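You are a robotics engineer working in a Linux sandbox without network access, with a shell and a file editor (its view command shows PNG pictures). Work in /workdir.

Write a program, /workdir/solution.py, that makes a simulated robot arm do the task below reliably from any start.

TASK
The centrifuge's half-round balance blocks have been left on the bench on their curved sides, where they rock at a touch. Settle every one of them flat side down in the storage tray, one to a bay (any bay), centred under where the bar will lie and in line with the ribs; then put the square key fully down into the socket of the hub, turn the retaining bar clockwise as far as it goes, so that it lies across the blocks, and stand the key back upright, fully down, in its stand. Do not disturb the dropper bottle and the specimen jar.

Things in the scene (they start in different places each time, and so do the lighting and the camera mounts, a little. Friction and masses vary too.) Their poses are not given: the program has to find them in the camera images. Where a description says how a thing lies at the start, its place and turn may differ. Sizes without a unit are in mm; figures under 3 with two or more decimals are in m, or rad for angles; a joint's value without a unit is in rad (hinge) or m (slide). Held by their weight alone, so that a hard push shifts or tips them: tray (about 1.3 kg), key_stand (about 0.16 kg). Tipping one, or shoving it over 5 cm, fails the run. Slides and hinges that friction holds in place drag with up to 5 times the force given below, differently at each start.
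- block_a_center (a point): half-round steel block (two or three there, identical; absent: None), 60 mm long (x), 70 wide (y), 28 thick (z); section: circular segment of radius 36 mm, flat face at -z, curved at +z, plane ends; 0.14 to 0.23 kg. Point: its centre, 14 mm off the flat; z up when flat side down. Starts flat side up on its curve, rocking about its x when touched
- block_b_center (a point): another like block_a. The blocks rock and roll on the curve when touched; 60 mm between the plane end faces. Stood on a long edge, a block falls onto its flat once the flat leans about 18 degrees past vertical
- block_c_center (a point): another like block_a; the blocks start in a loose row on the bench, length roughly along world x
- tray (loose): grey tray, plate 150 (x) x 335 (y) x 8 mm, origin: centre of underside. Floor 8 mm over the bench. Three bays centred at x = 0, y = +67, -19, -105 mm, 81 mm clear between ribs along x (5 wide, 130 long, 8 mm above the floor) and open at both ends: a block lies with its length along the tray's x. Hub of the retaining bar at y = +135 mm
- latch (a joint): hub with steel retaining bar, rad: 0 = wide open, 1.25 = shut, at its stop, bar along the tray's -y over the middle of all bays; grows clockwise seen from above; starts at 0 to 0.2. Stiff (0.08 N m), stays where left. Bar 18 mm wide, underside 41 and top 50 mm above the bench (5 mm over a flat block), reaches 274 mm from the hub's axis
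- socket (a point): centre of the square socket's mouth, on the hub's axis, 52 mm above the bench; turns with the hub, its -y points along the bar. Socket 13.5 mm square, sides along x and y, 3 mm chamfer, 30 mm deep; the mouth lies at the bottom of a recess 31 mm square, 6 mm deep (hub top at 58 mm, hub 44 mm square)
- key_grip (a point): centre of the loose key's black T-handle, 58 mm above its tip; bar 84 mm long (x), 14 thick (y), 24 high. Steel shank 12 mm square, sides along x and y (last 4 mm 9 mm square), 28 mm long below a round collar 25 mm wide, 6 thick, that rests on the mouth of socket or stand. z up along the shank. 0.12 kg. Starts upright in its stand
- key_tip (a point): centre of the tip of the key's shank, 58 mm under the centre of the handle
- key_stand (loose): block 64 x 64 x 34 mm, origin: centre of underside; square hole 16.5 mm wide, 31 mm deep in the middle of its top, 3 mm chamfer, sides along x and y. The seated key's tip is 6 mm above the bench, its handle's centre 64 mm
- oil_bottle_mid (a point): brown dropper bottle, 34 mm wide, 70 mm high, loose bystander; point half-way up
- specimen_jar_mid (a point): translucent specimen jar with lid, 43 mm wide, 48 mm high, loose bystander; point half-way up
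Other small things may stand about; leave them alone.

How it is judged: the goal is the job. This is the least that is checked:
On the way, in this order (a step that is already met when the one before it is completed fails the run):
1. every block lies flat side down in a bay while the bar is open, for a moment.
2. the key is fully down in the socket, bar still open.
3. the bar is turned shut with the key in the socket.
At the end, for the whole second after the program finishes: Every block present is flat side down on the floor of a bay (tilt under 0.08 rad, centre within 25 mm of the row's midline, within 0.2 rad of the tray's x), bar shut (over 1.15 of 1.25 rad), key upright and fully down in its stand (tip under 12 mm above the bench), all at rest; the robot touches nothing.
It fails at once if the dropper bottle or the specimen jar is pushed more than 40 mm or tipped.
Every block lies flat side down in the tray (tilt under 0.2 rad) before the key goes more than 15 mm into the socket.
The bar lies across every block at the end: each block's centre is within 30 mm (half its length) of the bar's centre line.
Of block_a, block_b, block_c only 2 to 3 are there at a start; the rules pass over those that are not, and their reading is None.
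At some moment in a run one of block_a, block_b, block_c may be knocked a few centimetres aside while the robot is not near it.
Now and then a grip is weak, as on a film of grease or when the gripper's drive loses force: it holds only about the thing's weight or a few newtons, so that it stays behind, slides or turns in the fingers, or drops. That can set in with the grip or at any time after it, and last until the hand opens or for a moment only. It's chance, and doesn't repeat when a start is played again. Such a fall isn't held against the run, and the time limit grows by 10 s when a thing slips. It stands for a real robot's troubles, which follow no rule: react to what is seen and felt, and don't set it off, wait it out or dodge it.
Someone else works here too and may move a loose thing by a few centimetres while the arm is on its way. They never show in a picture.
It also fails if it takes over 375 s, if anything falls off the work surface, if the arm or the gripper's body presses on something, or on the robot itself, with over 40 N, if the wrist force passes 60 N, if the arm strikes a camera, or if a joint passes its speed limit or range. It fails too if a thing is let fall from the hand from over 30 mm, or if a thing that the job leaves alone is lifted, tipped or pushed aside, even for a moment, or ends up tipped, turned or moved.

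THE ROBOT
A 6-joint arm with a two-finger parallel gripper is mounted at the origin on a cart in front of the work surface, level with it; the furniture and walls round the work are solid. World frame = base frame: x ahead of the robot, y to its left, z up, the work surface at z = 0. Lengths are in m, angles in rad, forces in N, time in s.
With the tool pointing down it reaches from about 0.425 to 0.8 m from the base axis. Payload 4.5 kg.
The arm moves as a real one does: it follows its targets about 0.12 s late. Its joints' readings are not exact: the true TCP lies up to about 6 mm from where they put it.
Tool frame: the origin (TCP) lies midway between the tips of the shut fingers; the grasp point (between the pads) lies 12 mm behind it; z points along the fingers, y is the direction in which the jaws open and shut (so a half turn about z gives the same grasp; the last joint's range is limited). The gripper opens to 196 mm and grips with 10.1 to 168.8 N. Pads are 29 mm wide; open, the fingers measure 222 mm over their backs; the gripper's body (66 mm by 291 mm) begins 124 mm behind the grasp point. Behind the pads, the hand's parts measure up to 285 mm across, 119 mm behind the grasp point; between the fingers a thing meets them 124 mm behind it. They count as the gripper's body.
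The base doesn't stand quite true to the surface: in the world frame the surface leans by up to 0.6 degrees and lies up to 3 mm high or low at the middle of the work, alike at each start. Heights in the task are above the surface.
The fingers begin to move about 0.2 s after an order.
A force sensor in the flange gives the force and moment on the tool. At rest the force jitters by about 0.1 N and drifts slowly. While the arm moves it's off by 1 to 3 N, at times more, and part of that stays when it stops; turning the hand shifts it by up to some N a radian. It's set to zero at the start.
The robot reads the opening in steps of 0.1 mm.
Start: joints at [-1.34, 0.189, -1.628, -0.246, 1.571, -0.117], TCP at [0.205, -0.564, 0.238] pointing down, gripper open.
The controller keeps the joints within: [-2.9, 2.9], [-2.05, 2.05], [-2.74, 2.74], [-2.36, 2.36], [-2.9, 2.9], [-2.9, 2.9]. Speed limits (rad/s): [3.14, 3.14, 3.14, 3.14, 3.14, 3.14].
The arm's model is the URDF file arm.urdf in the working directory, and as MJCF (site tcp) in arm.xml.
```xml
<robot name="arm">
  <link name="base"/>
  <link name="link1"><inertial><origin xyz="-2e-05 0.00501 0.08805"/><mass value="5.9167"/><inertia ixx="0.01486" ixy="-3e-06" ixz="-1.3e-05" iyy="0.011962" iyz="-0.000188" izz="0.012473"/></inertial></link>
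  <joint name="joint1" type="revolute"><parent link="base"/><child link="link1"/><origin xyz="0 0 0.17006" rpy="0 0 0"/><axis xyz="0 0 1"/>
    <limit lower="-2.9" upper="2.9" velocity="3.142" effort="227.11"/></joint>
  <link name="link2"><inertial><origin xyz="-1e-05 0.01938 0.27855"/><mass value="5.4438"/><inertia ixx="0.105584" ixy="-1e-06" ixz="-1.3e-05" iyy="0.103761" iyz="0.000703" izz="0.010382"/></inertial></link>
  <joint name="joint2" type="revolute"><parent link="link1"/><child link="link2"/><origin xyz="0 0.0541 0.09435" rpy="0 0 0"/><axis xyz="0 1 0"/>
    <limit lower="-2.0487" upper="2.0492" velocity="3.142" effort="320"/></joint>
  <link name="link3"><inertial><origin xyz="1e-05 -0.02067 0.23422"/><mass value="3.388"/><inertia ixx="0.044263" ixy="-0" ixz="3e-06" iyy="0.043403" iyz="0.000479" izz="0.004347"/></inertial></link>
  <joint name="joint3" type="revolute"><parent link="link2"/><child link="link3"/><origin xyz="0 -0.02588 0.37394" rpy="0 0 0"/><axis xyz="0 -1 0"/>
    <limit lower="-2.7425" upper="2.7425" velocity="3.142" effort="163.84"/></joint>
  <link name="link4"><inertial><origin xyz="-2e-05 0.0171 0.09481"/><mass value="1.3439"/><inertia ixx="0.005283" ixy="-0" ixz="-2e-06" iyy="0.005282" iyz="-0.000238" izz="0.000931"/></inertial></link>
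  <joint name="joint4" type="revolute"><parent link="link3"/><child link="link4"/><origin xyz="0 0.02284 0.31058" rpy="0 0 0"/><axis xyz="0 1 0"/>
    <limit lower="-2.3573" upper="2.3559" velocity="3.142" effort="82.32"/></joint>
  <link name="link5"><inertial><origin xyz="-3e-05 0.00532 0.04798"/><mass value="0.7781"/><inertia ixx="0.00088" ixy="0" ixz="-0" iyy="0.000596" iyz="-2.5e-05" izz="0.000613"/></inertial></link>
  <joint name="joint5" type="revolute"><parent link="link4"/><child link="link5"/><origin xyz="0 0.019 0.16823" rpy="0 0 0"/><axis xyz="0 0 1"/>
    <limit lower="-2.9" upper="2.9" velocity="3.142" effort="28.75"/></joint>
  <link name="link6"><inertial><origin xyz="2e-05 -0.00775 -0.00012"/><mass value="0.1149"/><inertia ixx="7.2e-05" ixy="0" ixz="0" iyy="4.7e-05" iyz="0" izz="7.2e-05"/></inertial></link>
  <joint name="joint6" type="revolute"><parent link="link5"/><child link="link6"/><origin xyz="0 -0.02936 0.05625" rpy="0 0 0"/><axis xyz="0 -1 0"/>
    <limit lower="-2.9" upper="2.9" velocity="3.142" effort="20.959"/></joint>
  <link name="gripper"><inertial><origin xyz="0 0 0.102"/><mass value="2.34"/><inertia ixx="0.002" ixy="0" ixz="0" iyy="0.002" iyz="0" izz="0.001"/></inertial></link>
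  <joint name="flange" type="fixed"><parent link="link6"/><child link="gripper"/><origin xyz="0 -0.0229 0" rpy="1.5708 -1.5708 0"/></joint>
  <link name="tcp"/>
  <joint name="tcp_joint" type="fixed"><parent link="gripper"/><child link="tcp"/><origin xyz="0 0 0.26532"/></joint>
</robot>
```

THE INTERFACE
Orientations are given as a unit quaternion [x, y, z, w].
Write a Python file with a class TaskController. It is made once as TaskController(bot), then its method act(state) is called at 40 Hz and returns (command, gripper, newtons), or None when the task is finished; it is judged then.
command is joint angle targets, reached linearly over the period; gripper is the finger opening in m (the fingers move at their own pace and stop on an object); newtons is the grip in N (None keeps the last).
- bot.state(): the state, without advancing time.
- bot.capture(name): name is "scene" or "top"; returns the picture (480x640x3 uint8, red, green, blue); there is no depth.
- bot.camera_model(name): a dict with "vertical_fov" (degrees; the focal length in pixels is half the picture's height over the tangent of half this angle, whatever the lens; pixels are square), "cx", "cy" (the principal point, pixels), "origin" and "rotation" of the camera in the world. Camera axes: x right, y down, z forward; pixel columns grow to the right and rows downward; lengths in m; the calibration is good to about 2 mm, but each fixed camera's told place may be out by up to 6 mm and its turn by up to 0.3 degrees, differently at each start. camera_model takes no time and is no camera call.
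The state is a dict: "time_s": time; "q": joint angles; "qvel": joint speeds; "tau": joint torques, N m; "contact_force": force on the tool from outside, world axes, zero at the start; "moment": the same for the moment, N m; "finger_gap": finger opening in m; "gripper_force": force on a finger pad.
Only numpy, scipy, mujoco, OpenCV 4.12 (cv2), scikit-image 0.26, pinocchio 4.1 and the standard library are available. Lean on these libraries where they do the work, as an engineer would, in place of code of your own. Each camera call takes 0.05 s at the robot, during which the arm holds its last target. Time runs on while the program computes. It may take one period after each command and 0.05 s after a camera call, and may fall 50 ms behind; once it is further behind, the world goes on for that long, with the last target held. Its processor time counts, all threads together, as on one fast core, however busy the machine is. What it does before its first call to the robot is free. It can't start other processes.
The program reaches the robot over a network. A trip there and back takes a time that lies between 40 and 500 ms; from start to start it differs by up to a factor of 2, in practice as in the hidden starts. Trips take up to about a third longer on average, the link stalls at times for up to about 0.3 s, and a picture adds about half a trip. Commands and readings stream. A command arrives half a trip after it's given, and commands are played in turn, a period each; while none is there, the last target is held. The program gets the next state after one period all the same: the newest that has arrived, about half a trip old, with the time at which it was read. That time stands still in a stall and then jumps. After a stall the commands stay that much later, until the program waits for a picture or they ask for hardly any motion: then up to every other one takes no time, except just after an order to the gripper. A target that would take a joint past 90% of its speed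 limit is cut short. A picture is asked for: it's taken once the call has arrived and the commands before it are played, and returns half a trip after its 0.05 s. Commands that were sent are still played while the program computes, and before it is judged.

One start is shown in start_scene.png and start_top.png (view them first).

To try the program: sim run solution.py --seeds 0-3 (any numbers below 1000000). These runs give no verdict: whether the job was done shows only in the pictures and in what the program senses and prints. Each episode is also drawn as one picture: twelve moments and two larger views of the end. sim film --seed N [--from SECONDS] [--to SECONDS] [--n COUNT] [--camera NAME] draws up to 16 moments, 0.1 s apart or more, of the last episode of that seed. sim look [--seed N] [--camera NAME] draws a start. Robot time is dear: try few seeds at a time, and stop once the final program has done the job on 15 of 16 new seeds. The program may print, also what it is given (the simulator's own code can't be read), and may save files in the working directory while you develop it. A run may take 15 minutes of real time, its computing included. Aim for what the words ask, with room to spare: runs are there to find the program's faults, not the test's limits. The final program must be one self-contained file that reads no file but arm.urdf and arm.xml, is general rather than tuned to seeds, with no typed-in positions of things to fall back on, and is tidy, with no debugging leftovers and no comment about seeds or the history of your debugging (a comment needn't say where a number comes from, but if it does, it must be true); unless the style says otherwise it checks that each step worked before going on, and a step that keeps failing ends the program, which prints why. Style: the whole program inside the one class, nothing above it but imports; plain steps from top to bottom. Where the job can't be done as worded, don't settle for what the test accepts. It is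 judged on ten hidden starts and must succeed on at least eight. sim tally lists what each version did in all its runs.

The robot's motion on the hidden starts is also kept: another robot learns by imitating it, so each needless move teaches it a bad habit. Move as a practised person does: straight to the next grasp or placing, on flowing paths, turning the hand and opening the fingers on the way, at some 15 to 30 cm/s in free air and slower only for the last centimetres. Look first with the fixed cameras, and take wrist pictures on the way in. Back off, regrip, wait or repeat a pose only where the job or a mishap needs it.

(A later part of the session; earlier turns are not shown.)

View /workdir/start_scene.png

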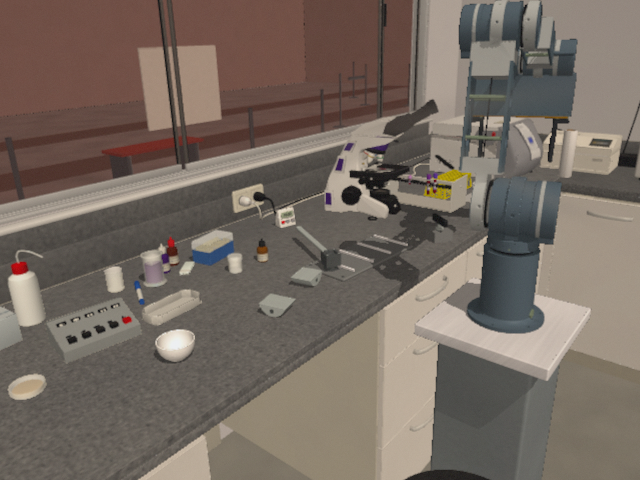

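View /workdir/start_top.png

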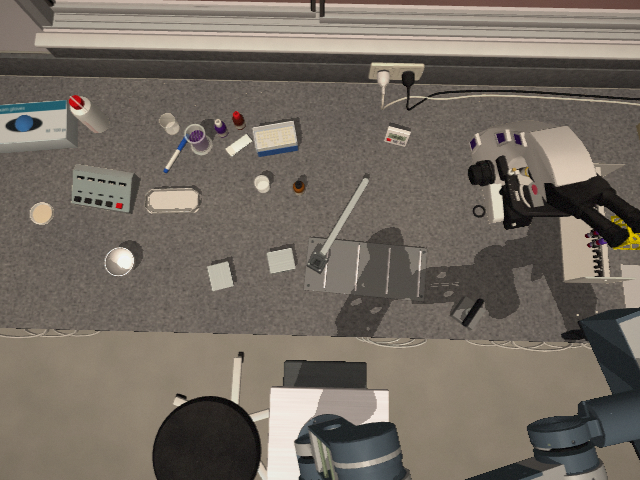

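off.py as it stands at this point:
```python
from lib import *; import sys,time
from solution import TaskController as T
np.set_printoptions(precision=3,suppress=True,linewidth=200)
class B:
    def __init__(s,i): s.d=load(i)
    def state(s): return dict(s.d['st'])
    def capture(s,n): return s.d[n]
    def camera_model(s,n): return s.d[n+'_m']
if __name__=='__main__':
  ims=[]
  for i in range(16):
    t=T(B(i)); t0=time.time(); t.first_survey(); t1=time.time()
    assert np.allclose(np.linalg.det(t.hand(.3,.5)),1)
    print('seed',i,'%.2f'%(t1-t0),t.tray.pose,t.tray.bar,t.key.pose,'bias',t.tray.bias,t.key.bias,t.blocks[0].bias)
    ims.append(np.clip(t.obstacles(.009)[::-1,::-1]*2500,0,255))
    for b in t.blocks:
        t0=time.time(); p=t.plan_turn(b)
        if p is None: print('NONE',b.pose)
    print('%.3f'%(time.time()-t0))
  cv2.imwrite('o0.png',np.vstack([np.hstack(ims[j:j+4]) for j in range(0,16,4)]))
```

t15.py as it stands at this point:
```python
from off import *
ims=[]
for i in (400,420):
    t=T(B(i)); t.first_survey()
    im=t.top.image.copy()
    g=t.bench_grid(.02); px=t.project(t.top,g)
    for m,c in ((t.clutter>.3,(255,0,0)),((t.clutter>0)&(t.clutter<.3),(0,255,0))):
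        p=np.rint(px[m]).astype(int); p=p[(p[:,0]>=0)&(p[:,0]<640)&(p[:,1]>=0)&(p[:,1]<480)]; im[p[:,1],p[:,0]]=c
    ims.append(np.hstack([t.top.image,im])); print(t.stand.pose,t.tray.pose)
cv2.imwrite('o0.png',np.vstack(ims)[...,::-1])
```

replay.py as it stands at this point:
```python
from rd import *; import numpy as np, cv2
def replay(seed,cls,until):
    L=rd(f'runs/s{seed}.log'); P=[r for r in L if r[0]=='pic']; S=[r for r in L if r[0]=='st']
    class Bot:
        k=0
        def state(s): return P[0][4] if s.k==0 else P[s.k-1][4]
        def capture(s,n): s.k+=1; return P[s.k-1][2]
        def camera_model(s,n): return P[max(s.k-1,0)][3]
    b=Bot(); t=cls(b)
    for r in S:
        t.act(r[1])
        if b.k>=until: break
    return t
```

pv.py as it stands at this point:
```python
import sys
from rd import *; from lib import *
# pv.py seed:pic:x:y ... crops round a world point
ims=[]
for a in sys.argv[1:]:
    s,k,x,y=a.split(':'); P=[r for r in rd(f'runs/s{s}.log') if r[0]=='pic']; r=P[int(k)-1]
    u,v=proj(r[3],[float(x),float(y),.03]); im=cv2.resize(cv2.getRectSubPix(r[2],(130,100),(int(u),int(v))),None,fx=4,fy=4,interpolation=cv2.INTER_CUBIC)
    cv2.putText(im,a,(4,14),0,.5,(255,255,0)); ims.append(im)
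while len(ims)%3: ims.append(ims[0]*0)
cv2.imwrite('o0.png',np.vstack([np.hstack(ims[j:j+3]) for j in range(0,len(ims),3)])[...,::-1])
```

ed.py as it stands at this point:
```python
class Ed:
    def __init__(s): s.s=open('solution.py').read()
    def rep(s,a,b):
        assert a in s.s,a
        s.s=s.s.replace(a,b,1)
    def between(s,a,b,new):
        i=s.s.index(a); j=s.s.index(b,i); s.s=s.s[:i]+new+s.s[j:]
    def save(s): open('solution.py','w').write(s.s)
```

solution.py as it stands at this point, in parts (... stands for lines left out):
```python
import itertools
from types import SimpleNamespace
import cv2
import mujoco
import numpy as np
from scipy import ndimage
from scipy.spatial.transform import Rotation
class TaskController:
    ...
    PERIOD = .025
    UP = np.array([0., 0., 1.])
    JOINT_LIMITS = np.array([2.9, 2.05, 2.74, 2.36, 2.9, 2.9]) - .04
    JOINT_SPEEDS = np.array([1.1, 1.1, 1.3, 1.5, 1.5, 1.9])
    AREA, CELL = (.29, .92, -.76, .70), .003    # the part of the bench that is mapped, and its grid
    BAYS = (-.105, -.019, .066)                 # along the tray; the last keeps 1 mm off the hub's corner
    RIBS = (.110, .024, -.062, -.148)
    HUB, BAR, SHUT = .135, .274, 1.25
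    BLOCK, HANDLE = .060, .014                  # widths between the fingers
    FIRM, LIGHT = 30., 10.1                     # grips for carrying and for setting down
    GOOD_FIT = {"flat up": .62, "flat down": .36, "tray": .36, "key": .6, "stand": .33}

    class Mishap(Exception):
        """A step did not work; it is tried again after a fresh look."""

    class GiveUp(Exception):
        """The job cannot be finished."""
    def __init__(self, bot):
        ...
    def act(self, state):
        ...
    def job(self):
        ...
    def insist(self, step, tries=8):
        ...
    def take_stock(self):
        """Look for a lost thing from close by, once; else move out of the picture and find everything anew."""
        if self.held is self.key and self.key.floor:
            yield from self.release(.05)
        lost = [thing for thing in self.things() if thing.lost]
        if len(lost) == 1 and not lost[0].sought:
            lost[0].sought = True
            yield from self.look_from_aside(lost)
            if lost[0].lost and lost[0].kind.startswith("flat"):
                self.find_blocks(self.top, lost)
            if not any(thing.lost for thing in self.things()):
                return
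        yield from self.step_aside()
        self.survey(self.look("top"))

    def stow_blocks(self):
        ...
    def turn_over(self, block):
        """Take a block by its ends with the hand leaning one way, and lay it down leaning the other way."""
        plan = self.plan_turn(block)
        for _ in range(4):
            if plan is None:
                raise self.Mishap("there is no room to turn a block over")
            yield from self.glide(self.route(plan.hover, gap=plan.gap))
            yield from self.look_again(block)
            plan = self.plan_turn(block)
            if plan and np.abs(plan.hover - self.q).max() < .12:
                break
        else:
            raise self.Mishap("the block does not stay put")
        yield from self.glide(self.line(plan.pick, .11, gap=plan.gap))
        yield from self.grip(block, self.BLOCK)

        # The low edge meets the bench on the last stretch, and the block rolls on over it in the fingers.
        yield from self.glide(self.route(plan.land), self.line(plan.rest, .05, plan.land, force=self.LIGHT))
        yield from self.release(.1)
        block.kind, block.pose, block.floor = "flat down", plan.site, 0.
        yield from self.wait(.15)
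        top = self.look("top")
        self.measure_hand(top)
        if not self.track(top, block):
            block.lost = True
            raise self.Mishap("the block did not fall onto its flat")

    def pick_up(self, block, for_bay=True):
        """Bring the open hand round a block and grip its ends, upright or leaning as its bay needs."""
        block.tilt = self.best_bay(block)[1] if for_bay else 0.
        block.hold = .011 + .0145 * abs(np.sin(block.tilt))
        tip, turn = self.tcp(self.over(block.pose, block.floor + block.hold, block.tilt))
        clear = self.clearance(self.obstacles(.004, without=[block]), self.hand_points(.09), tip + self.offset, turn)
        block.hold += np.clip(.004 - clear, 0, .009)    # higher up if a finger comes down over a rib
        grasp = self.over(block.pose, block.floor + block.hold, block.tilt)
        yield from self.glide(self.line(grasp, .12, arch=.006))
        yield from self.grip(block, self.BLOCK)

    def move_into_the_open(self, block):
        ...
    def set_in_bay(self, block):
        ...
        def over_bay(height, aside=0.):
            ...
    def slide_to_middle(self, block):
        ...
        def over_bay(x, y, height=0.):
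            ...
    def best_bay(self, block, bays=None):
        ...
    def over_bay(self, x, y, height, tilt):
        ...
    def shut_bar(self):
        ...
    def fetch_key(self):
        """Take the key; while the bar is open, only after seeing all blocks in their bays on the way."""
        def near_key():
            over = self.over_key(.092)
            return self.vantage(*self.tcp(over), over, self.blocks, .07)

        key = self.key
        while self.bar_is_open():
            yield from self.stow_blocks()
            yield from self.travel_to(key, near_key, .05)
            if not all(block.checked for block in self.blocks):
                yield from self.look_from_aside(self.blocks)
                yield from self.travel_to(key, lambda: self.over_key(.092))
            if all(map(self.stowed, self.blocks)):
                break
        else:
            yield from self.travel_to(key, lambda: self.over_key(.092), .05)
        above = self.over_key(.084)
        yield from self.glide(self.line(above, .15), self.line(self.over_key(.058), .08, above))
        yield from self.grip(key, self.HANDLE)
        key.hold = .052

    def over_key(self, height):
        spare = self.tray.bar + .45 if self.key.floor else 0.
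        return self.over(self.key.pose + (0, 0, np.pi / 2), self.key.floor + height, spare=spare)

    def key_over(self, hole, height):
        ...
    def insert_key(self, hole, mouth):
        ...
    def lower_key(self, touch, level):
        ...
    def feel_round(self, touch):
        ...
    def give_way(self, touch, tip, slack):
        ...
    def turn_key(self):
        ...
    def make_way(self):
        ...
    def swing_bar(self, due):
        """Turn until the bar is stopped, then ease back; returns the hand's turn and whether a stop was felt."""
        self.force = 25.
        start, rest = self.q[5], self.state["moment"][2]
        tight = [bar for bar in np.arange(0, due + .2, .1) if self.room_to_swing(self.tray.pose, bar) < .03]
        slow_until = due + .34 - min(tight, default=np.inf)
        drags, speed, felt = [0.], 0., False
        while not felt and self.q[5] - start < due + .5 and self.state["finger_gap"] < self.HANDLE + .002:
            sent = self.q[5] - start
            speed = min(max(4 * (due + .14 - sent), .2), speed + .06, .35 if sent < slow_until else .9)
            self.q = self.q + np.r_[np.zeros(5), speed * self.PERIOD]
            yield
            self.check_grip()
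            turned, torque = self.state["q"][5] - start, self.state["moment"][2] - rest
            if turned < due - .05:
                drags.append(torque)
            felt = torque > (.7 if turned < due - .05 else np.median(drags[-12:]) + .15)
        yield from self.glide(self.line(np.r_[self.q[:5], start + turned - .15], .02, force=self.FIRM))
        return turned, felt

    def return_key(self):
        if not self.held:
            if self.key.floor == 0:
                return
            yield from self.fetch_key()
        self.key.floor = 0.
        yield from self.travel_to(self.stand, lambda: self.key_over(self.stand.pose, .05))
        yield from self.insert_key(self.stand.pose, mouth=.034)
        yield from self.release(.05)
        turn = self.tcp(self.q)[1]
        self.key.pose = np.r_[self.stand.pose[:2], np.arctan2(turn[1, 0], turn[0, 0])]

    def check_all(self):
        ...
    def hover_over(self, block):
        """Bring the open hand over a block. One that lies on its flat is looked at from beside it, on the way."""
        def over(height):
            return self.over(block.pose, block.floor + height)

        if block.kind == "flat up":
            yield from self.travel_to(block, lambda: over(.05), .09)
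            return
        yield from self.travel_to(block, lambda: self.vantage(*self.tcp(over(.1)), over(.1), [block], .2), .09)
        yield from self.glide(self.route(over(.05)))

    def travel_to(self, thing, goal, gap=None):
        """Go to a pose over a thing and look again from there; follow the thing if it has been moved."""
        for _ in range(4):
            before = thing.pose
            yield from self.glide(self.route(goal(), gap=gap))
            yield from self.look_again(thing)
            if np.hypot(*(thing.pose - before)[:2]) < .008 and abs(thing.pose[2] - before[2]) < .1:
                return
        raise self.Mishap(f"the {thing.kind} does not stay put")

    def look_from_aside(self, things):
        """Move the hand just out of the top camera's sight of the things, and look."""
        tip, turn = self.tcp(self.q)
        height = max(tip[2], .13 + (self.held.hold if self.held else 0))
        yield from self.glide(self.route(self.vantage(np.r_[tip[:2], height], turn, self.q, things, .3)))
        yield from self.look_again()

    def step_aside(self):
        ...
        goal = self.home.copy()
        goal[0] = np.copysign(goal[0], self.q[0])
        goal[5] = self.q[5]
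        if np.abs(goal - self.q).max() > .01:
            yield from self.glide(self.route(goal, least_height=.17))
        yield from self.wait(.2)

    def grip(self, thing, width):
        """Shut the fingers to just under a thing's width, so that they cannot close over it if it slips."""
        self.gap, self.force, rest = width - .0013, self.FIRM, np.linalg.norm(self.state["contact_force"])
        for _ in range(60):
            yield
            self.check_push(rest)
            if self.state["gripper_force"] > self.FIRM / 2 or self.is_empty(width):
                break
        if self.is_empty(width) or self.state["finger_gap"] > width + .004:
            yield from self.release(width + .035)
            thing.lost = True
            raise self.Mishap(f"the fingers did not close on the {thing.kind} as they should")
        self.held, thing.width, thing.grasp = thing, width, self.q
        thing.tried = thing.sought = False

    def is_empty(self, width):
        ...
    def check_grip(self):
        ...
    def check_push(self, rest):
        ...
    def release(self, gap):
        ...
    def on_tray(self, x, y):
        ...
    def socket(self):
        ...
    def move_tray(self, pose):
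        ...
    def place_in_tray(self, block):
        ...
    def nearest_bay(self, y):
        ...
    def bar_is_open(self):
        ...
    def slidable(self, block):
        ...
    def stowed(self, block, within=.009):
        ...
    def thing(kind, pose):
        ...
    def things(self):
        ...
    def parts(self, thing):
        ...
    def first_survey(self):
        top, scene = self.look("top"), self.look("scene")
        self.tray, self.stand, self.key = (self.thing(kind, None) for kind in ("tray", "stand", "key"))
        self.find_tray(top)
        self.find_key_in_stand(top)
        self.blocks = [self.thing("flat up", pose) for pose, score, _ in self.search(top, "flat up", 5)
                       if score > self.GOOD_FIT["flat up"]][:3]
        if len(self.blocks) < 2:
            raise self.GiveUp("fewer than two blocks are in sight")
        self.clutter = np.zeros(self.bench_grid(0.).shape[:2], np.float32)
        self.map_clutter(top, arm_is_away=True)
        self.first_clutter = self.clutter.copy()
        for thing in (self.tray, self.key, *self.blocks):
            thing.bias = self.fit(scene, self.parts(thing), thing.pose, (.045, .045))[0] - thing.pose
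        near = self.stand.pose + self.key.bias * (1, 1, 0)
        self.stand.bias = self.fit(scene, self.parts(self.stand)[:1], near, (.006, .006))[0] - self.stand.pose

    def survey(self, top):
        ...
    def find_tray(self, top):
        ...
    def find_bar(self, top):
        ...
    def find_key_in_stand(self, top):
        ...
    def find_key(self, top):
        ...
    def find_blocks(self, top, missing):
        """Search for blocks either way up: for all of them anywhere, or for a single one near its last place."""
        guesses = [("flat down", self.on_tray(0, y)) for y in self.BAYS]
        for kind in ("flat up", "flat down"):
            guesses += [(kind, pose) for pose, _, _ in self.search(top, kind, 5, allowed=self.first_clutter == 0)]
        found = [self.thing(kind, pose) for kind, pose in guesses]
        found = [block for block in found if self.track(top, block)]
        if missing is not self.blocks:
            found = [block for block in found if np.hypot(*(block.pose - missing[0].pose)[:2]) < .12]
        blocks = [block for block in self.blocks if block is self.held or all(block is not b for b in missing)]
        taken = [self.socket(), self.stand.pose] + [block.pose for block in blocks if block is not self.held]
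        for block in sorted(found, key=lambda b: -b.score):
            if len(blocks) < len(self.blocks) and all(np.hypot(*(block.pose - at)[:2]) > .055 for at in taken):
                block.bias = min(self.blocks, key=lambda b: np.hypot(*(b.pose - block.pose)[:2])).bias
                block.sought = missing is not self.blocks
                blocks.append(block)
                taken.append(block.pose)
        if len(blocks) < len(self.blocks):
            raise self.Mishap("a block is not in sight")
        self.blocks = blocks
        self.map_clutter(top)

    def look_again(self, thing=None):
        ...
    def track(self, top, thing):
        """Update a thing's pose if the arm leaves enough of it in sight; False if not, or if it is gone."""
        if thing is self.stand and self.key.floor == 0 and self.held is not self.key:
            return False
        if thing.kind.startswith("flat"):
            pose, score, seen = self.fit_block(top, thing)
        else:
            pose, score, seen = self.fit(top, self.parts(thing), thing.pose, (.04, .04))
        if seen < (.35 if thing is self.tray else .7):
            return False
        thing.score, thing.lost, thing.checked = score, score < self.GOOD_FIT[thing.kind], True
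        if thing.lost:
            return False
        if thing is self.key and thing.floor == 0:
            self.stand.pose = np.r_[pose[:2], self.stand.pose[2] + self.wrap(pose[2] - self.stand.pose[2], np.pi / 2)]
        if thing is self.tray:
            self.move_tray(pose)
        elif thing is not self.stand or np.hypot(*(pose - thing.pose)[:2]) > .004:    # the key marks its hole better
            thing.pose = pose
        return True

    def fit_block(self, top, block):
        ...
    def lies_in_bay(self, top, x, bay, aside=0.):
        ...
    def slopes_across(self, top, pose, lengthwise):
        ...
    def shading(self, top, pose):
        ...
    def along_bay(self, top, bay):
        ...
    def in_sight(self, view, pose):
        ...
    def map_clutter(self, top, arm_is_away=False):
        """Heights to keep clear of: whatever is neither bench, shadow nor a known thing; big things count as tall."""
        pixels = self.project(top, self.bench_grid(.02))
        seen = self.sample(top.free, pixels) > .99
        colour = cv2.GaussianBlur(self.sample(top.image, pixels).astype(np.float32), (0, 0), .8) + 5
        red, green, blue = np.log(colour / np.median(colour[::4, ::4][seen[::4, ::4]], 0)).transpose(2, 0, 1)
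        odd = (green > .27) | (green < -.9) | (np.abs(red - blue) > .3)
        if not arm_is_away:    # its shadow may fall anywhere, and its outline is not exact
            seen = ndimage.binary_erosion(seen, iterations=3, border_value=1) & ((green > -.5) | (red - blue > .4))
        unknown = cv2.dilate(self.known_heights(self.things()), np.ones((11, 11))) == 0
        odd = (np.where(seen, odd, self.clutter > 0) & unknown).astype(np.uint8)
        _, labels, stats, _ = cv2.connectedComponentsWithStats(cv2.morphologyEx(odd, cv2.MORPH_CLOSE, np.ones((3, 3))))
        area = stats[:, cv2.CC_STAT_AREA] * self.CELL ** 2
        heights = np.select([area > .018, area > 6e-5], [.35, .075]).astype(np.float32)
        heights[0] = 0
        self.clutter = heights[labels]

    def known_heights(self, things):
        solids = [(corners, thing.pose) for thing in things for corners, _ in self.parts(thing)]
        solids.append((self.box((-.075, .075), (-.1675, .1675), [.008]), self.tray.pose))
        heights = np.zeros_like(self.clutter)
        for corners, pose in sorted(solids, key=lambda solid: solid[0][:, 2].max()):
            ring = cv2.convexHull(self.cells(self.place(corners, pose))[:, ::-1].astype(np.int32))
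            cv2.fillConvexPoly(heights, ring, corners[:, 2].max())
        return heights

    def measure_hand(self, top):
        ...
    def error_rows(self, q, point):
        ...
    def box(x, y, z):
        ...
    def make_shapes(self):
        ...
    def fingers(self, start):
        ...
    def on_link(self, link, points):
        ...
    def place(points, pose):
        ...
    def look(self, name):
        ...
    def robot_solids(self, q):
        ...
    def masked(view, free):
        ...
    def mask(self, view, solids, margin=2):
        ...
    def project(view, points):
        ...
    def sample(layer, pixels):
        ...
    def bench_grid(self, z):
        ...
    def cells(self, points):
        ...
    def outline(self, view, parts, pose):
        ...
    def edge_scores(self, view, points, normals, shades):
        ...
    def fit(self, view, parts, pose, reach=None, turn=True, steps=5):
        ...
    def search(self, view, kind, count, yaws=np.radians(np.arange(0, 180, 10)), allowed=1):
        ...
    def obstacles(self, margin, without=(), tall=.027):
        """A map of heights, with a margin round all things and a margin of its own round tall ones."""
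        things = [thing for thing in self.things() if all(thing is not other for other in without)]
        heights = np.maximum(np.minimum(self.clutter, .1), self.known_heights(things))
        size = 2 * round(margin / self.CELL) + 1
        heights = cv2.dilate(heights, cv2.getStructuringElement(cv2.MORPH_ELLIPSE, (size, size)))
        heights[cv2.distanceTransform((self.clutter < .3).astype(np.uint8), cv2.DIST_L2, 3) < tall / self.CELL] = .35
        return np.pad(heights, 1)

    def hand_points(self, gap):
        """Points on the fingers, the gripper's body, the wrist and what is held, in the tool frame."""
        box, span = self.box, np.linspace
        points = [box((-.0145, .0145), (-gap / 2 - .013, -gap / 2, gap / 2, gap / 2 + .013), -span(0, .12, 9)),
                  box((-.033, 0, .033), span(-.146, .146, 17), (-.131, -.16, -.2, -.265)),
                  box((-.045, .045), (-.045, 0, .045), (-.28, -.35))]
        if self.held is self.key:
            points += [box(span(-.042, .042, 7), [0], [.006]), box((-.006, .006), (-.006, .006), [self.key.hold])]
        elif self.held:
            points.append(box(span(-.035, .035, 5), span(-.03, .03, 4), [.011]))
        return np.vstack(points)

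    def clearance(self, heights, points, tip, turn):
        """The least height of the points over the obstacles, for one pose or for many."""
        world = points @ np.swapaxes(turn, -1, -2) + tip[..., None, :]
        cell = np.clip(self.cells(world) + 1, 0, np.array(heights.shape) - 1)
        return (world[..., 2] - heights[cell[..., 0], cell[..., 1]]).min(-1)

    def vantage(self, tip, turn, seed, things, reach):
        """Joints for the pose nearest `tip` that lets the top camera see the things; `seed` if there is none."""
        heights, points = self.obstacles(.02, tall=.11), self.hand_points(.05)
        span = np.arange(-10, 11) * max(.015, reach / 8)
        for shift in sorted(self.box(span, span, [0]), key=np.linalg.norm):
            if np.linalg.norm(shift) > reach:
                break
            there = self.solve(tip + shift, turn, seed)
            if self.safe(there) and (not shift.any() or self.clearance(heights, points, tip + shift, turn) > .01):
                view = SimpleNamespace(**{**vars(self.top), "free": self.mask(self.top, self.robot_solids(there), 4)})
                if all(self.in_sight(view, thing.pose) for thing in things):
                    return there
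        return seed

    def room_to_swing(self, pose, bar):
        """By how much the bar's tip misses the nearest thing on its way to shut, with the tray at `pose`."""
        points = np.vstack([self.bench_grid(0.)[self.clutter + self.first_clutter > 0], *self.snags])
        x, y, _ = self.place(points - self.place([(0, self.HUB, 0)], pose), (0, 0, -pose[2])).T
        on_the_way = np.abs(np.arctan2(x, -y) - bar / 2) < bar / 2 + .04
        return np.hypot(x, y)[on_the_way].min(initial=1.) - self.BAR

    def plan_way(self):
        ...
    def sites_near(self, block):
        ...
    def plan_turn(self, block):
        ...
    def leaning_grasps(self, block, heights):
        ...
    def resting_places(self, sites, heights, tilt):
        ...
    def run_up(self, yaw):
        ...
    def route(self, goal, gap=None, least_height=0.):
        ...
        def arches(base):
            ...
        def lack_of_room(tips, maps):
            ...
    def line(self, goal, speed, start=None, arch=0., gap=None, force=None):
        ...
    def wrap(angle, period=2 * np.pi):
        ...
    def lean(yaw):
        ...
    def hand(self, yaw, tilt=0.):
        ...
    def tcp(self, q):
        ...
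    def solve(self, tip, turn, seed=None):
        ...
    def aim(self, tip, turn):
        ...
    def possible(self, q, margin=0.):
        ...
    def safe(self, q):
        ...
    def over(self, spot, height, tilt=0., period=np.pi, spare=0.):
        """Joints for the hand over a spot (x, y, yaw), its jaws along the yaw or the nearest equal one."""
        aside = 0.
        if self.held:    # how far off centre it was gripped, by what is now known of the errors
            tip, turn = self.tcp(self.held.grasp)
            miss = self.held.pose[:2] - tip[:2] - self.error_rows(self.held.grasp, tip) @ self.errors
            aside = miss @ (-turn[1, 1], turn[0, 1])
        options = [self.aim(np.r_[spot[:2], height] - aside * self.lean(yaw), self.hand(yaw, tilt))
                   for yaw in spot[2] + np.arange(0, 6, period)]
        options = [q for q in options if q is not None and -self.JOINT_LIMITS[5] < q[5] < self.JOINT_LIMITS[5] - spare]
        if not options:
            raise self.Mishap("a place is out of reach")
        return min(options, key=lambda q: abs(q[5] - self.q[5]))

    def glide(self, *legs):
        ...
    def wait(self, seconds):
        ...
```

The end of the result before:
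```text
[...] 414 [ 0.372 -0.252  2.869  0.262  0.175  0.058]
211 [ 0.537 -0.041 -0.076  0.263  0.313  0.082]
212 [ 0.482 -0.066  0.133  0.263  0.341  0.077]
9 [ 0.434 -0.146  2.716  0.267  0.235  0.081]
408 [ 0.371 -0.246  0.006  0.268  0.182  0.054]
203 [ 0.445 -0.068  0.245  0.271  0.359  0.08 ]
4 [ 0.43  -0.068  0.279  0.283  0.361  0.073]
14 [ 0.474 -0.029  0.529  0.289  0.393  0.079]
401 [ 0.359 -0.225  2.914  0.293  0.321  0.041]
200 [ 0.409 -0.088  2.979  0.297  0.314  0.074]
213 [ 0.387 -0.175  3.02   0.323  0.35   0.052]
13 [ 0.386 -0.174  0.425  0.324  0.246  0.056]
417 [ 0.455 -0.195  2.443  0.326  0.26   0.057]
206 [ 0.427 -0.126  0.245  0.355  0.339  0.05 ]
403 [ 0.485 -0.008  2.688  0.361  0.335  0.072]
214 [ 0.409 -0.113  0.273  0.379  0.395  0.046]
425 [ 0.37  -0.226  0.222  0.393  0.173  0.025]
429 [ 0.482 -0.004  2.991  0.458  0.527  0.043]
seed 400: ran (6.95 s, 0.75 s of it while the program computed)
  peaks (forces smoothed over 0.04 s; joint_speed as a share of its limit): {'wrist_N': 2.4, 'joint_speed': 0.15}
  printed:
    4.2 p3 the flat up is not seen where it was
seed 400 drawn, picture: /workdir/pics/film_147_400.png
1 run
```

```bash
cd /workdir && cat > t15.py <<'E'
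from off import *
ims=[]
for i in map(int,sys.argv[1:]):
    t=T(B(i)); t.first_survey()
    im=t.top.image.copy()
    g=t.bench_grid(.02); px=t.project(t.top,g)
    for m,c in ((t.clutter>.3,(255,0,0)),((t.clutter>0)&(t.clutter<.3),(0,255,0))):
        p=np.rint(px[m]).astype(int); p=p[(p[:,0]>=0)&(p[:,0]<640)&(p[:,1]>=0)&(p[:,1]<480)]; im[p[:,1],p[:,0]]=c
    im=im[80:350].copy(); cv2.putText(im,str(i),(4,20),0,.7,(255,255,0),2); ims.append(im)
cv2.imwrite('o1.png',np.vstack([np.hstack(ims[j:j+2]) for j in range(0,len(ims),2)])[...,::-1])
E
python3 t15.py 425 429 415 401 436 214 2 413
cat > t17.py <<'E'
from replay import *; import dev
dev.Spy.put=lambda *a:None
class C(dev.TaskController):
    def fit_block(s,top,b):
        r=dev.Base.fit_block(s,top,b); print(b.pose,r,s.fit(top,s.parts(b),b.pose,(.04,.04)),s.shading(top,r[0])); 
        print(np.median(s.slopes_across(top, r[0], np.linspace(-.022, .022, 7))[0], axis=0)); return r
t=replay(400,C,3)
E
python3 t17.py; python3 pv.py 400:1:0.52:-0.07 400:3:0.52:-0.07
```

View /workdir/o1.png

View /workdir/o0.png

```text
[0.5118 0.283  2.2633] (array([0.5118, 0.283 , 2.2633]), np.float64(0.7603883504727217), np.float64(1.0)) (array([0.5118, 0.283 , 2.2633]), np.float64(0.7603883504727217), np.float64(1.0)) 0.0043091774
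[-0.003  -0.0019 -0.0012 -0.003  -0.0245 -0.2128 -0.0056 -0.0103]
[0.633  0.2055 1.0081] (array([0.6325, 0.2055, 1.0137]), np.float64(0.7195987408954412), np.float64(1.0)) (array([0.6325, 0.2055, 1.0137]), np.float64(0.7195987408954412), np.float64(1.0)) 0.001364708
[-0.0001 -0.      0.0004  0.0015  0.0012  0.0036  0.0031  0.0024]
[ 0.5213 -0.0582  3.0062] (array([ 0.5213, -0.0577,  3.0062]), np.float64(0.5877993670151047), np.float64(0.9354838709677419)) (array([ 0.5213, -0.0577,  3.0062]), np.float64(0.5877993670151047), np.float64(0.9354838709677419)) 0.0021882057
[-0.0018 -0.0026 -0.0052 -0.0018 -0.0044 -0.0001 -0.0009  0.0027]
4.2 p3 the flat up is not seen where it was
```

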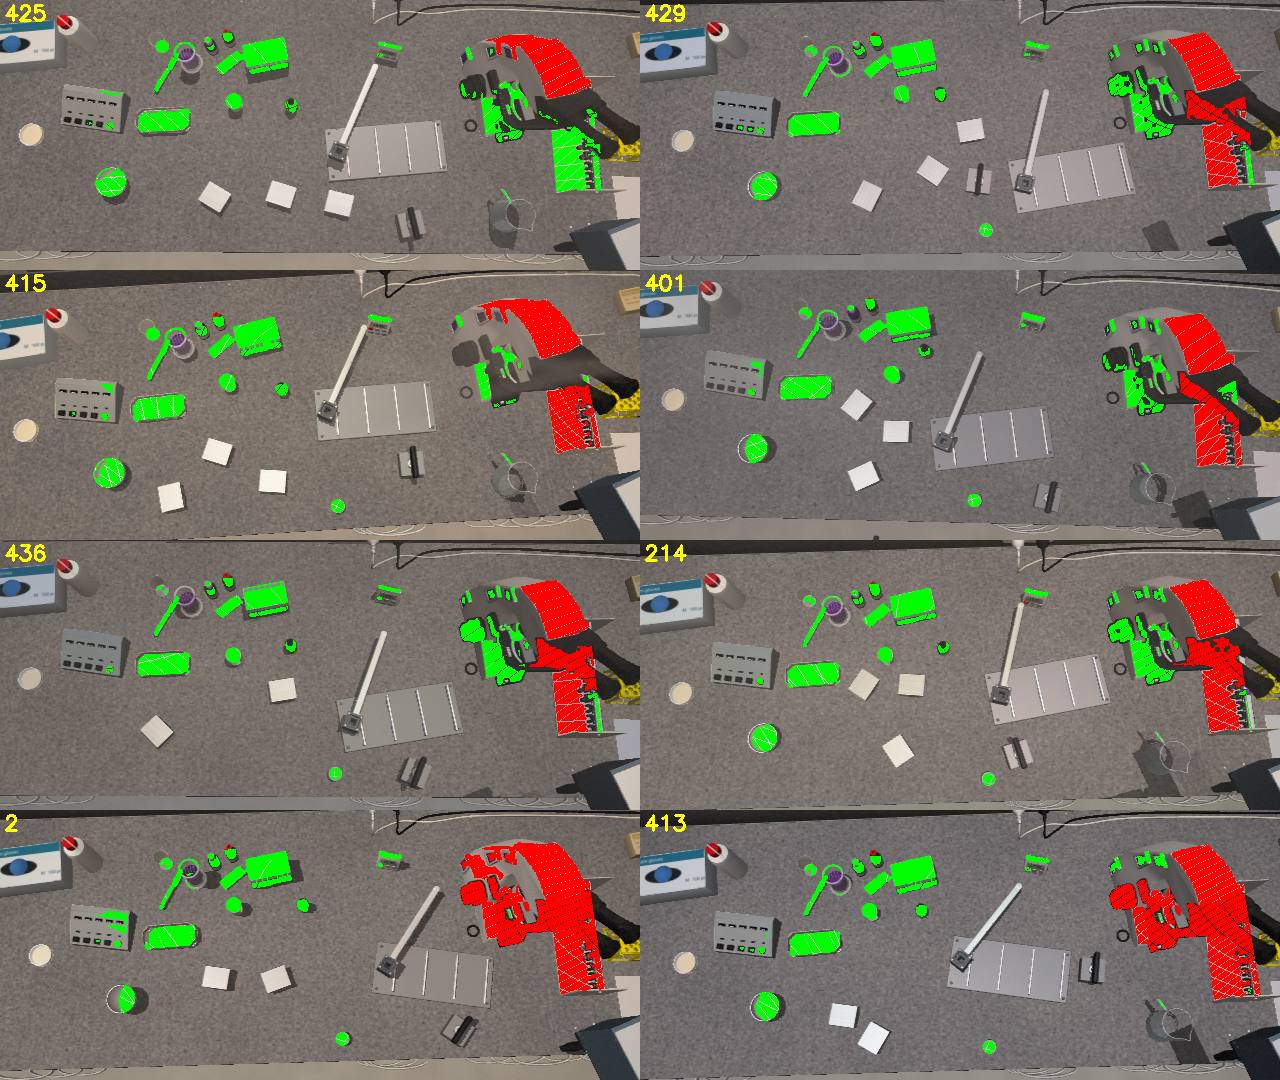

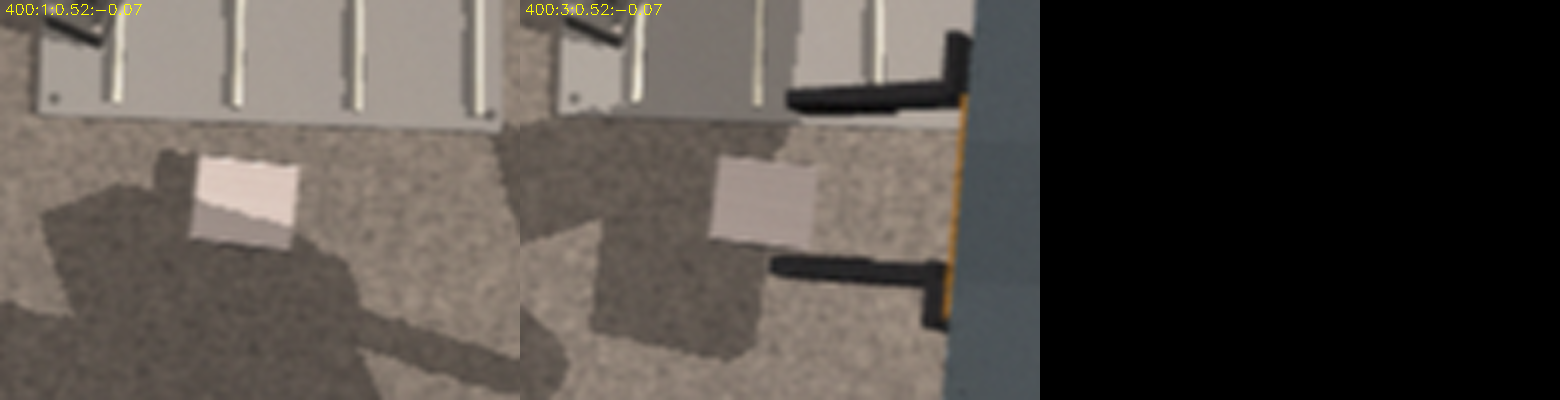

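```bash
cd /workdir && cp solution.py v_before_ends.py && cat > e40.py <<'E'
from ed import Ed
e=Ed()
e.rep('''    BLOCK, HANDLE = .060, .014                  # widths between the fingers
''','''    BLOCK, ACROSS, ENDS = .060, .014, .084      # widths between the fingers: a block, the key's handle either way
''')
e.rep("yield from self.grip(block, self.BLOCK)\n\n        # The low","yield from self.grip(block)\n\n        # The low")
s=e.s if hasattr(e,'s') else None
e.save()
s=open('solution.py').read()
s=s.replace("self.grip(block, self.BLOCK)","self.grip(block)").replace("self.grip(key, self.HANDLE)","self.grip(key)")
open('solution.py','w').write(s)
e=Ed()
e.rep('''        if self.held is self.key and self.key.floor:
            yield from self.release(.05)''','''        if self.held is self.key and self.key.floor:
            yield from self.release(self.key.width + .03)''')
e.rep("self.travel_to(key, near_key, .05)","self.travel_to(key, near_key)")
e.rep("self.over_key(.092), .05)","self.over_key(.092))")
e.rep('''        return self.over(self.key.pose + (0, 0, np.pi / 2), self.key.floor + height, spare=spare)
''','''        turn = np.pi / 2 * (self.grip_width(self.key) == self.ACROSS)
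        return self.over(self.key.pose + (0, 0, turn), self.key.floor + height, spare=spare)
''')
e.rep("self.state[\"finger_gap\"] < self.HANDLE + .002","self.state[\"finger_gap\"] < self.key.width + .002")
e.rep('''        yield from self.release(.05)
        turn = self.tcp(self.q)[1]
        self.key.pose = np.r_[self.stand.pose[:2], np.arctan2(turn[1, 0], turn[0, 0])]
''','''        yield from self.release(self.key.width + .03)
        handle = self.tcp(self.q)[1][:, int(self.key.width == self.ENDS)]
        self.key.pose = np.r_[self.stand.pose[:2], np.arctan2(handle[1], handle[0])]
''')
e.rep("lambda: over(.05), .09)","lambda: over(.05))")
e.rep("over(.1), [block], .2), .09)","over(.1), [block], .2))")
e.between("    def travel_to(","    def look_from_aside",'''    def travel_to(self, thing, goal):
        """Go to a pose over a thing and look again from there; follow the thing if it has been moved."""
        for _ in range(4):
            before, width = thing.pose, self.grip_width(thing)
            yield from self.glide(self.route(goal(), gap=None if self.held else width + .03))
            yield from self.look_again(thing)
            if np.hypot(*(thing.pose - before)[:2]) < .008 and abs(thing.pose[2] - before[2]) < .1 and \\
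                    width == self.grip_width(thing):
                return
        raise self.Mishap(f"the {thing.kind} does not stay put")

''')
e.rep('''    def grip(self, thing, width):
        """Shut the fingers to just under a thing's width, so that they cannot close over it if it slips."""
''','''    def grip_width(self, thing):
        """The key is taken across its handle, or by the handle's ends if the hand has more room that way."""
        if thing is not self.key:
            return self.BLOCK
        across, ends = (self.elbow_room(thing.pose + (0, 0, turn)) for turn in (np.pi / 2, 0))
        return self.ENDS if ends > across + .005 else self.ACROSS

    def grip(self, thing):
        """Shut the fingers to just under a thing's width, so that they cannot close over it if it slips."""
        width = self.grip_width(thing)
''')
e.rep('''        thing.score, thing.lost, thing.checked = score, score < self.GOOD_FIT[thing.kind], True
''','''        # A shadow can take away an edge: less will do for a bright block that is just where it was.
        unmoved = thing.kind == "flat up" and np.abs((pose - thing.pose) * (1, 1, .04)).max() < .003
        thing.score, thing.lost, thing.checked = score, score < self.GOOD_FIT[thing.kind] - .2 * unmoved, True
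''')
e.rep('''        """Heights to keep clear of: whatever is neither bench, shadow nor a known thing; big things count as tall."""''',
'''        """Heights to keep clear of: whatever is neither bench, shadow nor a known thing.

        Big things count as tall, and so do the patches next to them.
        """''')
e.between("        area = stats[:, cv2.CC_STAT_AREA]","    def known_heights",'''        area = (stats[:, cv2.CC_STAT_AREA] * self.CELL ** 2)[labels] * (labels > 0)
        groups = cv2.connectedComponents(cv2.dilate((area > 6e-5).astype(np.uint8), np.ones((13, 13))))[1]
        tall = np.isin(groups, groups[area > .018]) & (area > 6e-5)
        self.clutter = np.select([tall, area > 6e-5], [.35, .075]).astype(np.float32)
        self.to_tall = self.CELL * cv2.distanceTransform((~tall).astype(np.uint8), cv2.DIST_L2, 3)

''')
e.rep("heights[cv2.distanceTransform((self.clutter < .3).astype(np.uint8), cv2.DIST_L2, 3) < tall / self.CELL] = .35","heights[self.to_tall < tall] = .35")
e.rep('''            points += [box(span(-.042, .042, 7), [0], [.006]), box((-.006, .006), (-.006, .006), [self.key.hold])]
''','''            half = .042 if self.key.width == self.ACROSS else .007
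            points += [box(span(-half, half, 7), [0], [.006]), box((-.006, .006), (-.006, .006), [self.key.hold])]
''')
e.rep('''    def vantage(self''','''    def elbow_room(self, spot):
        """How far the gripper's body keeps from tall things with the jaws along a spot's yaw, up to what is ample."""
        body = self.place(self.box(np.linspace(-.146, .146, 17), (-.033, .033), [0]), spot)
        cell = np.clip(self.cells(body), 0, np.array(self.to_tall.shape) - 1)
        return min(self.to_tall[cell[:, 0], cell[:, 1]].min(), .05)

    def vantage(self''')
e.rep('''        """Joints for the hand over a spot (x, y, yaw), its jaws along the yaw or the nearest equal one."""''',
'''        """Joints for the hand over a spot (x, y, yaw), its jaws along the yaw or the nearest equal one with room."""''')
e.rep('''        options = [self.aim(np.r_[spot[:2], height] - aside * self.lean(yaw), self.hand(yaw, tilt))
                   for yaw in spot[2] + np.arange(0, 6, period)]
''','''        rooms = {yaw: self.elbow_room((*spot[:2], yaw)) for yaw in spot[2] + np.arange(0, 6, period)}
        options = [self.aim(np.r_[spot[:2], height] - aside * self.lean(yaw), self.hand(yaw, tilt))
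                   for yaw, room in rooms.items() if room > max(rooms.values()) - .005]
''')
e.save()
E
python3 e40.py; grep -n "HANDLE" solution.py; awk 'length>120' solution.py
cat > t18.py <<'E'
from off import *
good=[];bad=[]
for i in [*range(16),*range(200,216),*range(400,440)]:
    t=T(B(i)); t.first_survey()
    sc=[s for _,s,_ in t.search(t.top,'flat up',5)]; n=len(t.blocks)
    good.append((round(sc[n-1],2),i)); bad.append((round(sc[n],2),i))
    g=t.bench_grid(0)[t.clutter>.3]
    print(i,'tall %.3f'%(len(g)*t.CELL**2),g.min(0)[:2],g.max(0)[:2],t.grip_width(t.key),np.array([t.elbow_room(t.key.pose+(0,0,a)) for a in (1.57,0)]))
print([(float(a),b) for a,b in sorted(good)[:8]],[(float(a),b) for a,b in sorted(bad)[-8:]])
E
python3 t18.py
```

```text
0 tall 0.084 [ 0.458 -0.76 ] [ 0.92  -0.388] 0.014 [0.05 0.05]
1 tall 0.082 [ 0.452 -0.76 ] [ 0.908 -0.379] 0.014 [0.05 0.05]
2 tall 0.087 [ 0.461 -0.76 ] [ 0.914 -0.385] 0.014 [0.05 0.05]
3 tall 0.077 [ 0.458 -0.76 ] [ 0.911 -0.391] 0.014 [0.05 0.05]
4 tall 0.076 [ 0.452 -0.76 ] [ 0.89  -0.385] 0.014 [0.05 0.05]
5 tall 0.078 [ 0.455 -0.76 ] [ 0.899 -0.385] 0.014 [0.05 0.05]
6 tall 0.069 [ 0.464 -0.76 ] [ 0.908 -0.391] 0.014 [0.05 0.05]
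7 tall 0.080 [ 0.461 -0.76 ] [ 0.905 -0.388] 0.014 [0.05 0.05]
8 tall 0.077 [ 0.458 -0.76 ] [ 0.905 -0.388] 0.014 [0.05 0.05]
9 tall 0.083 [ 0.464 -0.76 ] [ 0.92  -0.385] 0.014 [0.05 0.05]
10 tall 0.080 [ 0.455 -0.76 ] [ 0.905 -0.385] 0.014 [0.05 0.05]
11 tall 0.087 [ 0.449 -0.76 ] [ 0.914 -0.388] 0.014 [0.05 0.05]
12 tall 0.081 [ 0.455 -0.76 ] [ 0.899 -0.382] 0.014 [0.05 0.05]
13 tall 0.071 [ 0.461 -0.76 ] [ 0.92  -0.388] 0.014 [0.05 0.05]
14 tall 0.082 [ 0.458 -0.76 ] [ 0.908 -0.379] 0.014 [0.05 0.05]
15 tall 0.075 [ 0.461 -0.76 ] [ 0.908 -0.382] 0.014 [0.05 0.05]
200 tall 0.076 [ 0.455 -0.76 ] [ 0.899 -0.391] 0.014 [0.05 0.05]
201 tall 0.079 [ 0.458 -0.76 ] [ 0.905 -0.382] 0.014 [0.05 0.05]
202 tall 0.081 [ 0.461 -0.76 ] [ 0.92  -0.391] 0.014 [0.05 0.05]
203 tall 0.083 [ 0.455 -0.76 ] [ 0.908 -0.376] 0.014 [0.05 0.05]
204 tall 0.080 [ 0.461 -0.76 ] [ 0.914 -0.391] 0.014 [0.048 0.05 ]
205 tall 0.091 [ 0.452 -0.76 ] [ 0.905 -0.385] 0.014 [0.05 0.05]
206 tall 0.066 [ 0.455 -0.76 ] [ 0.914 -0.388] 0.014 [0.05 0.05]
207 tall 0.083 [ 0.455 -0.76 ] [ 0.92  -0.388] 0.014 [0.05 0.05]
208 tall 0.081 [ 0.455 -0.76 ] [ 0.911 -0.388] 0.014 [0.05 0.05]
209 tall 0.076 [ 0.452 -0.76 ] [ 0.92  -0.394] 0.014 [0.05 0.05]
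210 tall 0.077 [ 0.458 -0.76 ] [ 0.908 -0.397] 0.014 [0.05 0.05]
211 tall 0.082 [ 0.452 -0.76 ] [ 0.914 -0.388] 0.014 [0.05 0.05]
212 tall 0.079 [ 0.458 -0.76 ] [ 0.908 -0.388] 0.014 [0.05 0.05]
213 tall 0.069 [ 0.458 -0.76 ] [ 0.902 -0.385] 0.014 [0.05 0.05]
214 tall 0.063 [ 0.455 -0.76 ] [ 0.902 -0.394] 0.014 [0.05 0.05]
215 tall 0.083 [ 0.452 -0.76 ] [ 0.914 -0.385] 0.014 [0.05 0.05]
400 tall 0.076 [ 0.461 -0.76 ] [ 0.908 -0.391] 0.084 [0.029 0.05 ]
401 tall 0.054 [ 0.458 -0.76 ] [ 0.899 -0.388] 0.014 [0.05 0.05]
402 tall 0.070 [ 0.449 -0.76 ] [ 0.893 -0.385] 0.014 [0.05 0.05]
403 tall 0.075 [ 0.458 -0.76 ] [ 0.902 -0.391] 0.014 [0.05 0.05]
404 tall 0.081 [ 0.455 -0.76 ] [ 0.911 -0.382] 0.014 [0.05 0.05]
405 tall 0.078 [ 0.458 -0.76 ] [ 0.911 -0.397] 0.014 [0.05 0.05]
406 tall 0.078 [ 0.461 -0.76 ] [ 0.905 -0.385] 0.014 [0.05 0.05]
407 tall 0.082 [ 0.461 -0.76 ] [ 0.92  -0.391] 0.014 [0.05 0.05]
408 tall 0.072 [ 0.452 -0.76 ] [ 0.914 -0.397] 0.014 [0.05 0.05]
409 tall 0.081 [ 0.449 -0.76 ] [ 0.905 -0.388] 0.014 [0.05 0.05]
410 tall 0.080 [ 0.458 -0.76 ] [ 0.902 -0.379] 0.014 [0.05 0.05]
411 tall 0.077 [ 0.455 -0.76 ] [ 0.896 -0.382] 0.014 [0.05 0.05]
412 tall 0.080 [ 0.458 -0.76 ] [ 0.899 -0.379] 0.014 [0.05 0.05]
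413 tall 0.081 [ 0.461 -0.76 ] [ 0.911 -0.385] 0.014 [0.045 0.047]
414 tall 0.060 [ 0.473 -0.76 ] [ 0.911 -0.391] 0.014 [0.05 0.05]
415 tall 0.043 [ 0.461 -0.76 ] [ 0.92  -0.478] 0.014 [0.05 0.05]
416 tall 0.080 [ 0.455 -0.76 ] [ 0.911 -0.394] 0.014 [0.05 0.05]
417 tall 0.081 [ 0.458 -0.76 ] [ 0.905 -0.382] 0.014 [0.05 0.05]
418 tall 0.084 [ 0.458 -0.76 ] [ 0.92  -0.382] 0.014 [0.05 0.05]
419 tall 0.065 [ 0.464 -0.76 ] [ 0.914 -0.388] 0.014 [0.05 0.05]
420 tall 0.078 [ 0.455 -0.76 ] [ 0.896 -0.388] 0.084 [0.017 0.05 ]
421 tall 0.077 [ 0.455 -0.76 ] [ 0.896 -0.385] 0.014 [0.05 0.05]
422 tall 0.080 [ 0.458 -0.76 ] [ 0.902 -0.385] 0.014 [0.05 0.05]
423 tall 0.074 [ 0.464 -0.76 ] [ 0.905 -0.385] 0.014 [0.05 0.05]
424 tall 0.081 [ 0.464 -0.76 ] [ 0.914 -0.382] 0.014 [0.05 0.05]
425 tall 0.025 [ 0.731 -0.754] [ 0.92  -0.463] 0.014 [0.05 0.05]
426 tall 0.070 [ 0.455 -0.76 ] [ 0.905 -0.391] 0.014 [0.05 0.05]
427 tall 0.080 [ 0.455 -0.76 ] [ 0.908 -0.385] 0.014 [0.05 0.05]
428 tall 0.087 [ 0.449 -0.76 ] [ 0.905 -0.388] 0.014 [0.05 0.05]
429 tall 0.059 [ 0.461 -0.76 ] [ 0.911 -0.382] 0.014 [0.05 0.05]
430 tall 0.073 [ 0.461 -0.76 ] [ 0.905 -0.382] 0.014 [0.05 0.05]
431 tall 0.081 [ 0.458 -0.76 ] [ 0.914 -0.388] 0.014 [0.05 0.05]
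432 tall 0.063 [ 0.449 -0.76 ] [ 0.893 -0.382] 0.014 [0.05 0.05]
433 tall 0.083 [ 0.458 -0.76 ] [ 0.914 -0.382] 0.014 [0.05 0.05]
434 tall 0.066 [ 0.458 -0.76 ] [ 0.899 -0.448] 0.014 [0.05 0.05]
435 tall 0.082 [ 0.461 -0.76 ] [ 0.92  -0.379] 0.014 [0.05 0.05]
436 tall 0.062 [ 0.464 -0.76 ] [ 0.92  -0.388] 0.014 [0.05 0.05]
437 tall 0.079 [ 0.458 -0.76 ] [ 0.92  -0.385] 0.014 [0.05 0.05]
438 tall 0.080 [ 0.467 -0.76 ] [ 0.92  -0.391] 0.014 [0.05 0.05]
439 tall 0.077 [ 0.461 -0.76 ] [ 0.899 -0.385] 0.014 [0.05 0.05]
[(0.69, 212), (0.7, 10), (0.71, 202), (0.71, 400), (0.72, 14), (0.72, 200), (0.72, 205), (0.72, 214)] [(0.56, 435), (0.57, 2), (0.57, 406), (0.57, 431), (0.58, 407), (0.59, 432), (0.59, 438), (0.6, 9)]
```

```bash
cd /workdir && cat > e41.py <<'E'
from ed import Ed
e=Ed()
e.rep('"flat up": .62','"flat up": .64')
e.rep('''        """Heights to keep clear of: whatever is neither bench, shadow nor a known thing.

        Big things count as tall, and so do the patches next to them.
        """''','''        """Mark whatever is neither bench, shadow nor a known thing."""''')
e.between("        odd = (np.where(seen, odd","    def known_heights",'''        odd = (np.where(seen, odd, self.clutter) & unknown).astype(np.uint8)
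        self.clutter = self.patch_areas(cv2.morphologyEx(odd, cv2.MORPH_CLOSE, np.ones((3, 3)))) > 6e-5

    def map_tall_things(self):
        """Big patches of clutter count as tall, with the patches next to them; keep the distances to those."""
        marks = self.clutter.astype(np.uint8)
        groups = cv2.connectedComponents(cv2.dilate(marks, np.ones((21, 21))))[1]
        tall = self.clutter & np.isin(groups, groups[self.patch_areas(marks) > .018])
        self.to_tall = ndimage.distance_transform_edt(~tall, self.CELL) if tall.any() else np.ones(tall.shape)

    def patch_areas(self, marks):
        _, labels, stats, _ = cv2.connectedComponentsWithStats(marks)
        return stats[labels, cv2.CC_STAT_AREA] * self.CELL ** 2 * marks

''')
e.rep("self.clutter = np.zeros(self.bench_grid(0.).shape[:2], np.float32)","self.clutter = np.zeros(self.bench_grid(0.).shape[:2], bool)")
e.rep("        self.first_clutter = self.clutter.copy()\n","        self.map_tall_things()\n        self.first_clutter = self.clutter\n")
e.rep("allowed=self.first_clutter == 0","allowed=~self.first_clutter")
e.rep("heights = np.zeros_like(self.clutter)","heights = np.zeros(self.clutter.shape, np.float32)")
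e.rep("np.maximum(np.minimum(self.clutter, .1), self.known_heights(things))","np.maximum(np.float32(.075) * self.clutter, self.known_heights(things))")
e.rep("[self.clutter + self.first_clutter > 0]","[self.clutter | self.first_clutter]")
e.save()
E
python3 e41.py; grep -n "clutter" solution.py; awk 'length>120' solution.py; sed -i 's/t.clutter>.3/t.to_tall==0/' t18.py; python3 t18.py | awk '{print}' | sed -n '1,80p' | cut -c1-70 | grep -v "\[ 0.4[456].* -0.76 \] \[ 0.[89].* -0.3[789]"
sed -i 's/o=t.over_key(.092); go(t,.key.,t.vantage(\*t.tcp(o),o,t.blocks,.07),gap=.05); t.q=t.over_key(.058); k=t.key; t.held=k; k.width=.014; k.hold=.052; k.grasp=t.q; gap(t,.014)/o=t.over_key(.092); W=t.grip_width(t.key); go(t,"key",t.vantage(*t.tcp(o),o,t.blocks,.07),gap=W+.03); t.q=t.over_key(.058); k=t.key; t.held=k; k.width=W; k.hold=.052; k.grasp=t.q; gap(t,W)/' t14.py; python3 t14.py 1 | grep -B1 "^  " | grep -v "^--"
```

```text
588:        self.clutter = np.zeros(self.bench_grid(0.).shape[:2], bool)
589:        self.map_clutter(top, arm_is_away=True)
591:        self.first_clutter = self.clutter
652:            guesses += [(kind, pose) for pose, _, _ in self.search(top, kind, 5, allowed=~self.first_clutter)]
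668:        self.map_clutter(top)
676:        self.map_clutter(top)
776:    def map_clutter(self, top, arm_is_away=False):
786:        odd = (np.where(seen, odd, self.clutter) & unknown).astype(np.uint8)
787:        self.clutter = self.patch_areas(cv2.morphologyEx(odd, cv2.MORPH_CLOSE, np.ones((3, 3)))) > 6e-5
790:        """Big patches of clutter count as tall, with the patches next to them; keep the distances to those."""
791:        marks = self.clutter.astype(np.uint8)
793:        tall = self.clutter & np.isin(groups, groups[self.patch_areas(marks) > .018])
803:        heights = np.zeros(self.clutter.shape, np.float32)
1016:        heights = np.maximum(np.float32(.075) * self.clutter, self.known_heights(things))
1063:        points = np.vstack([self.bench_grid(0.)[self.clutter | self.first_clutter], *self.snags])
414 tall 0.061 [ 0.473 -0.76 ] [ 0.911 -0.391] 0.014 [0.05 0.05]
415 tall 0.049 [ 0.461 -0.76 ] [ 0.92  -0.412] 0.014 [0.05 0.05]
434 tall 0.067 [ 0.458 -0.76 ] [ 0.899 -0.412] 0.014 [0.05 0.05]
[(0.69, 212), (0.7, 10), (0.71, 202), (0.71, 400), (0.72, 14), (0.72, 
seed 438 2
    land clear 0.009 jump 0.10 wrist 0.17 dt 0.01 L 2.9 top 0.18
```

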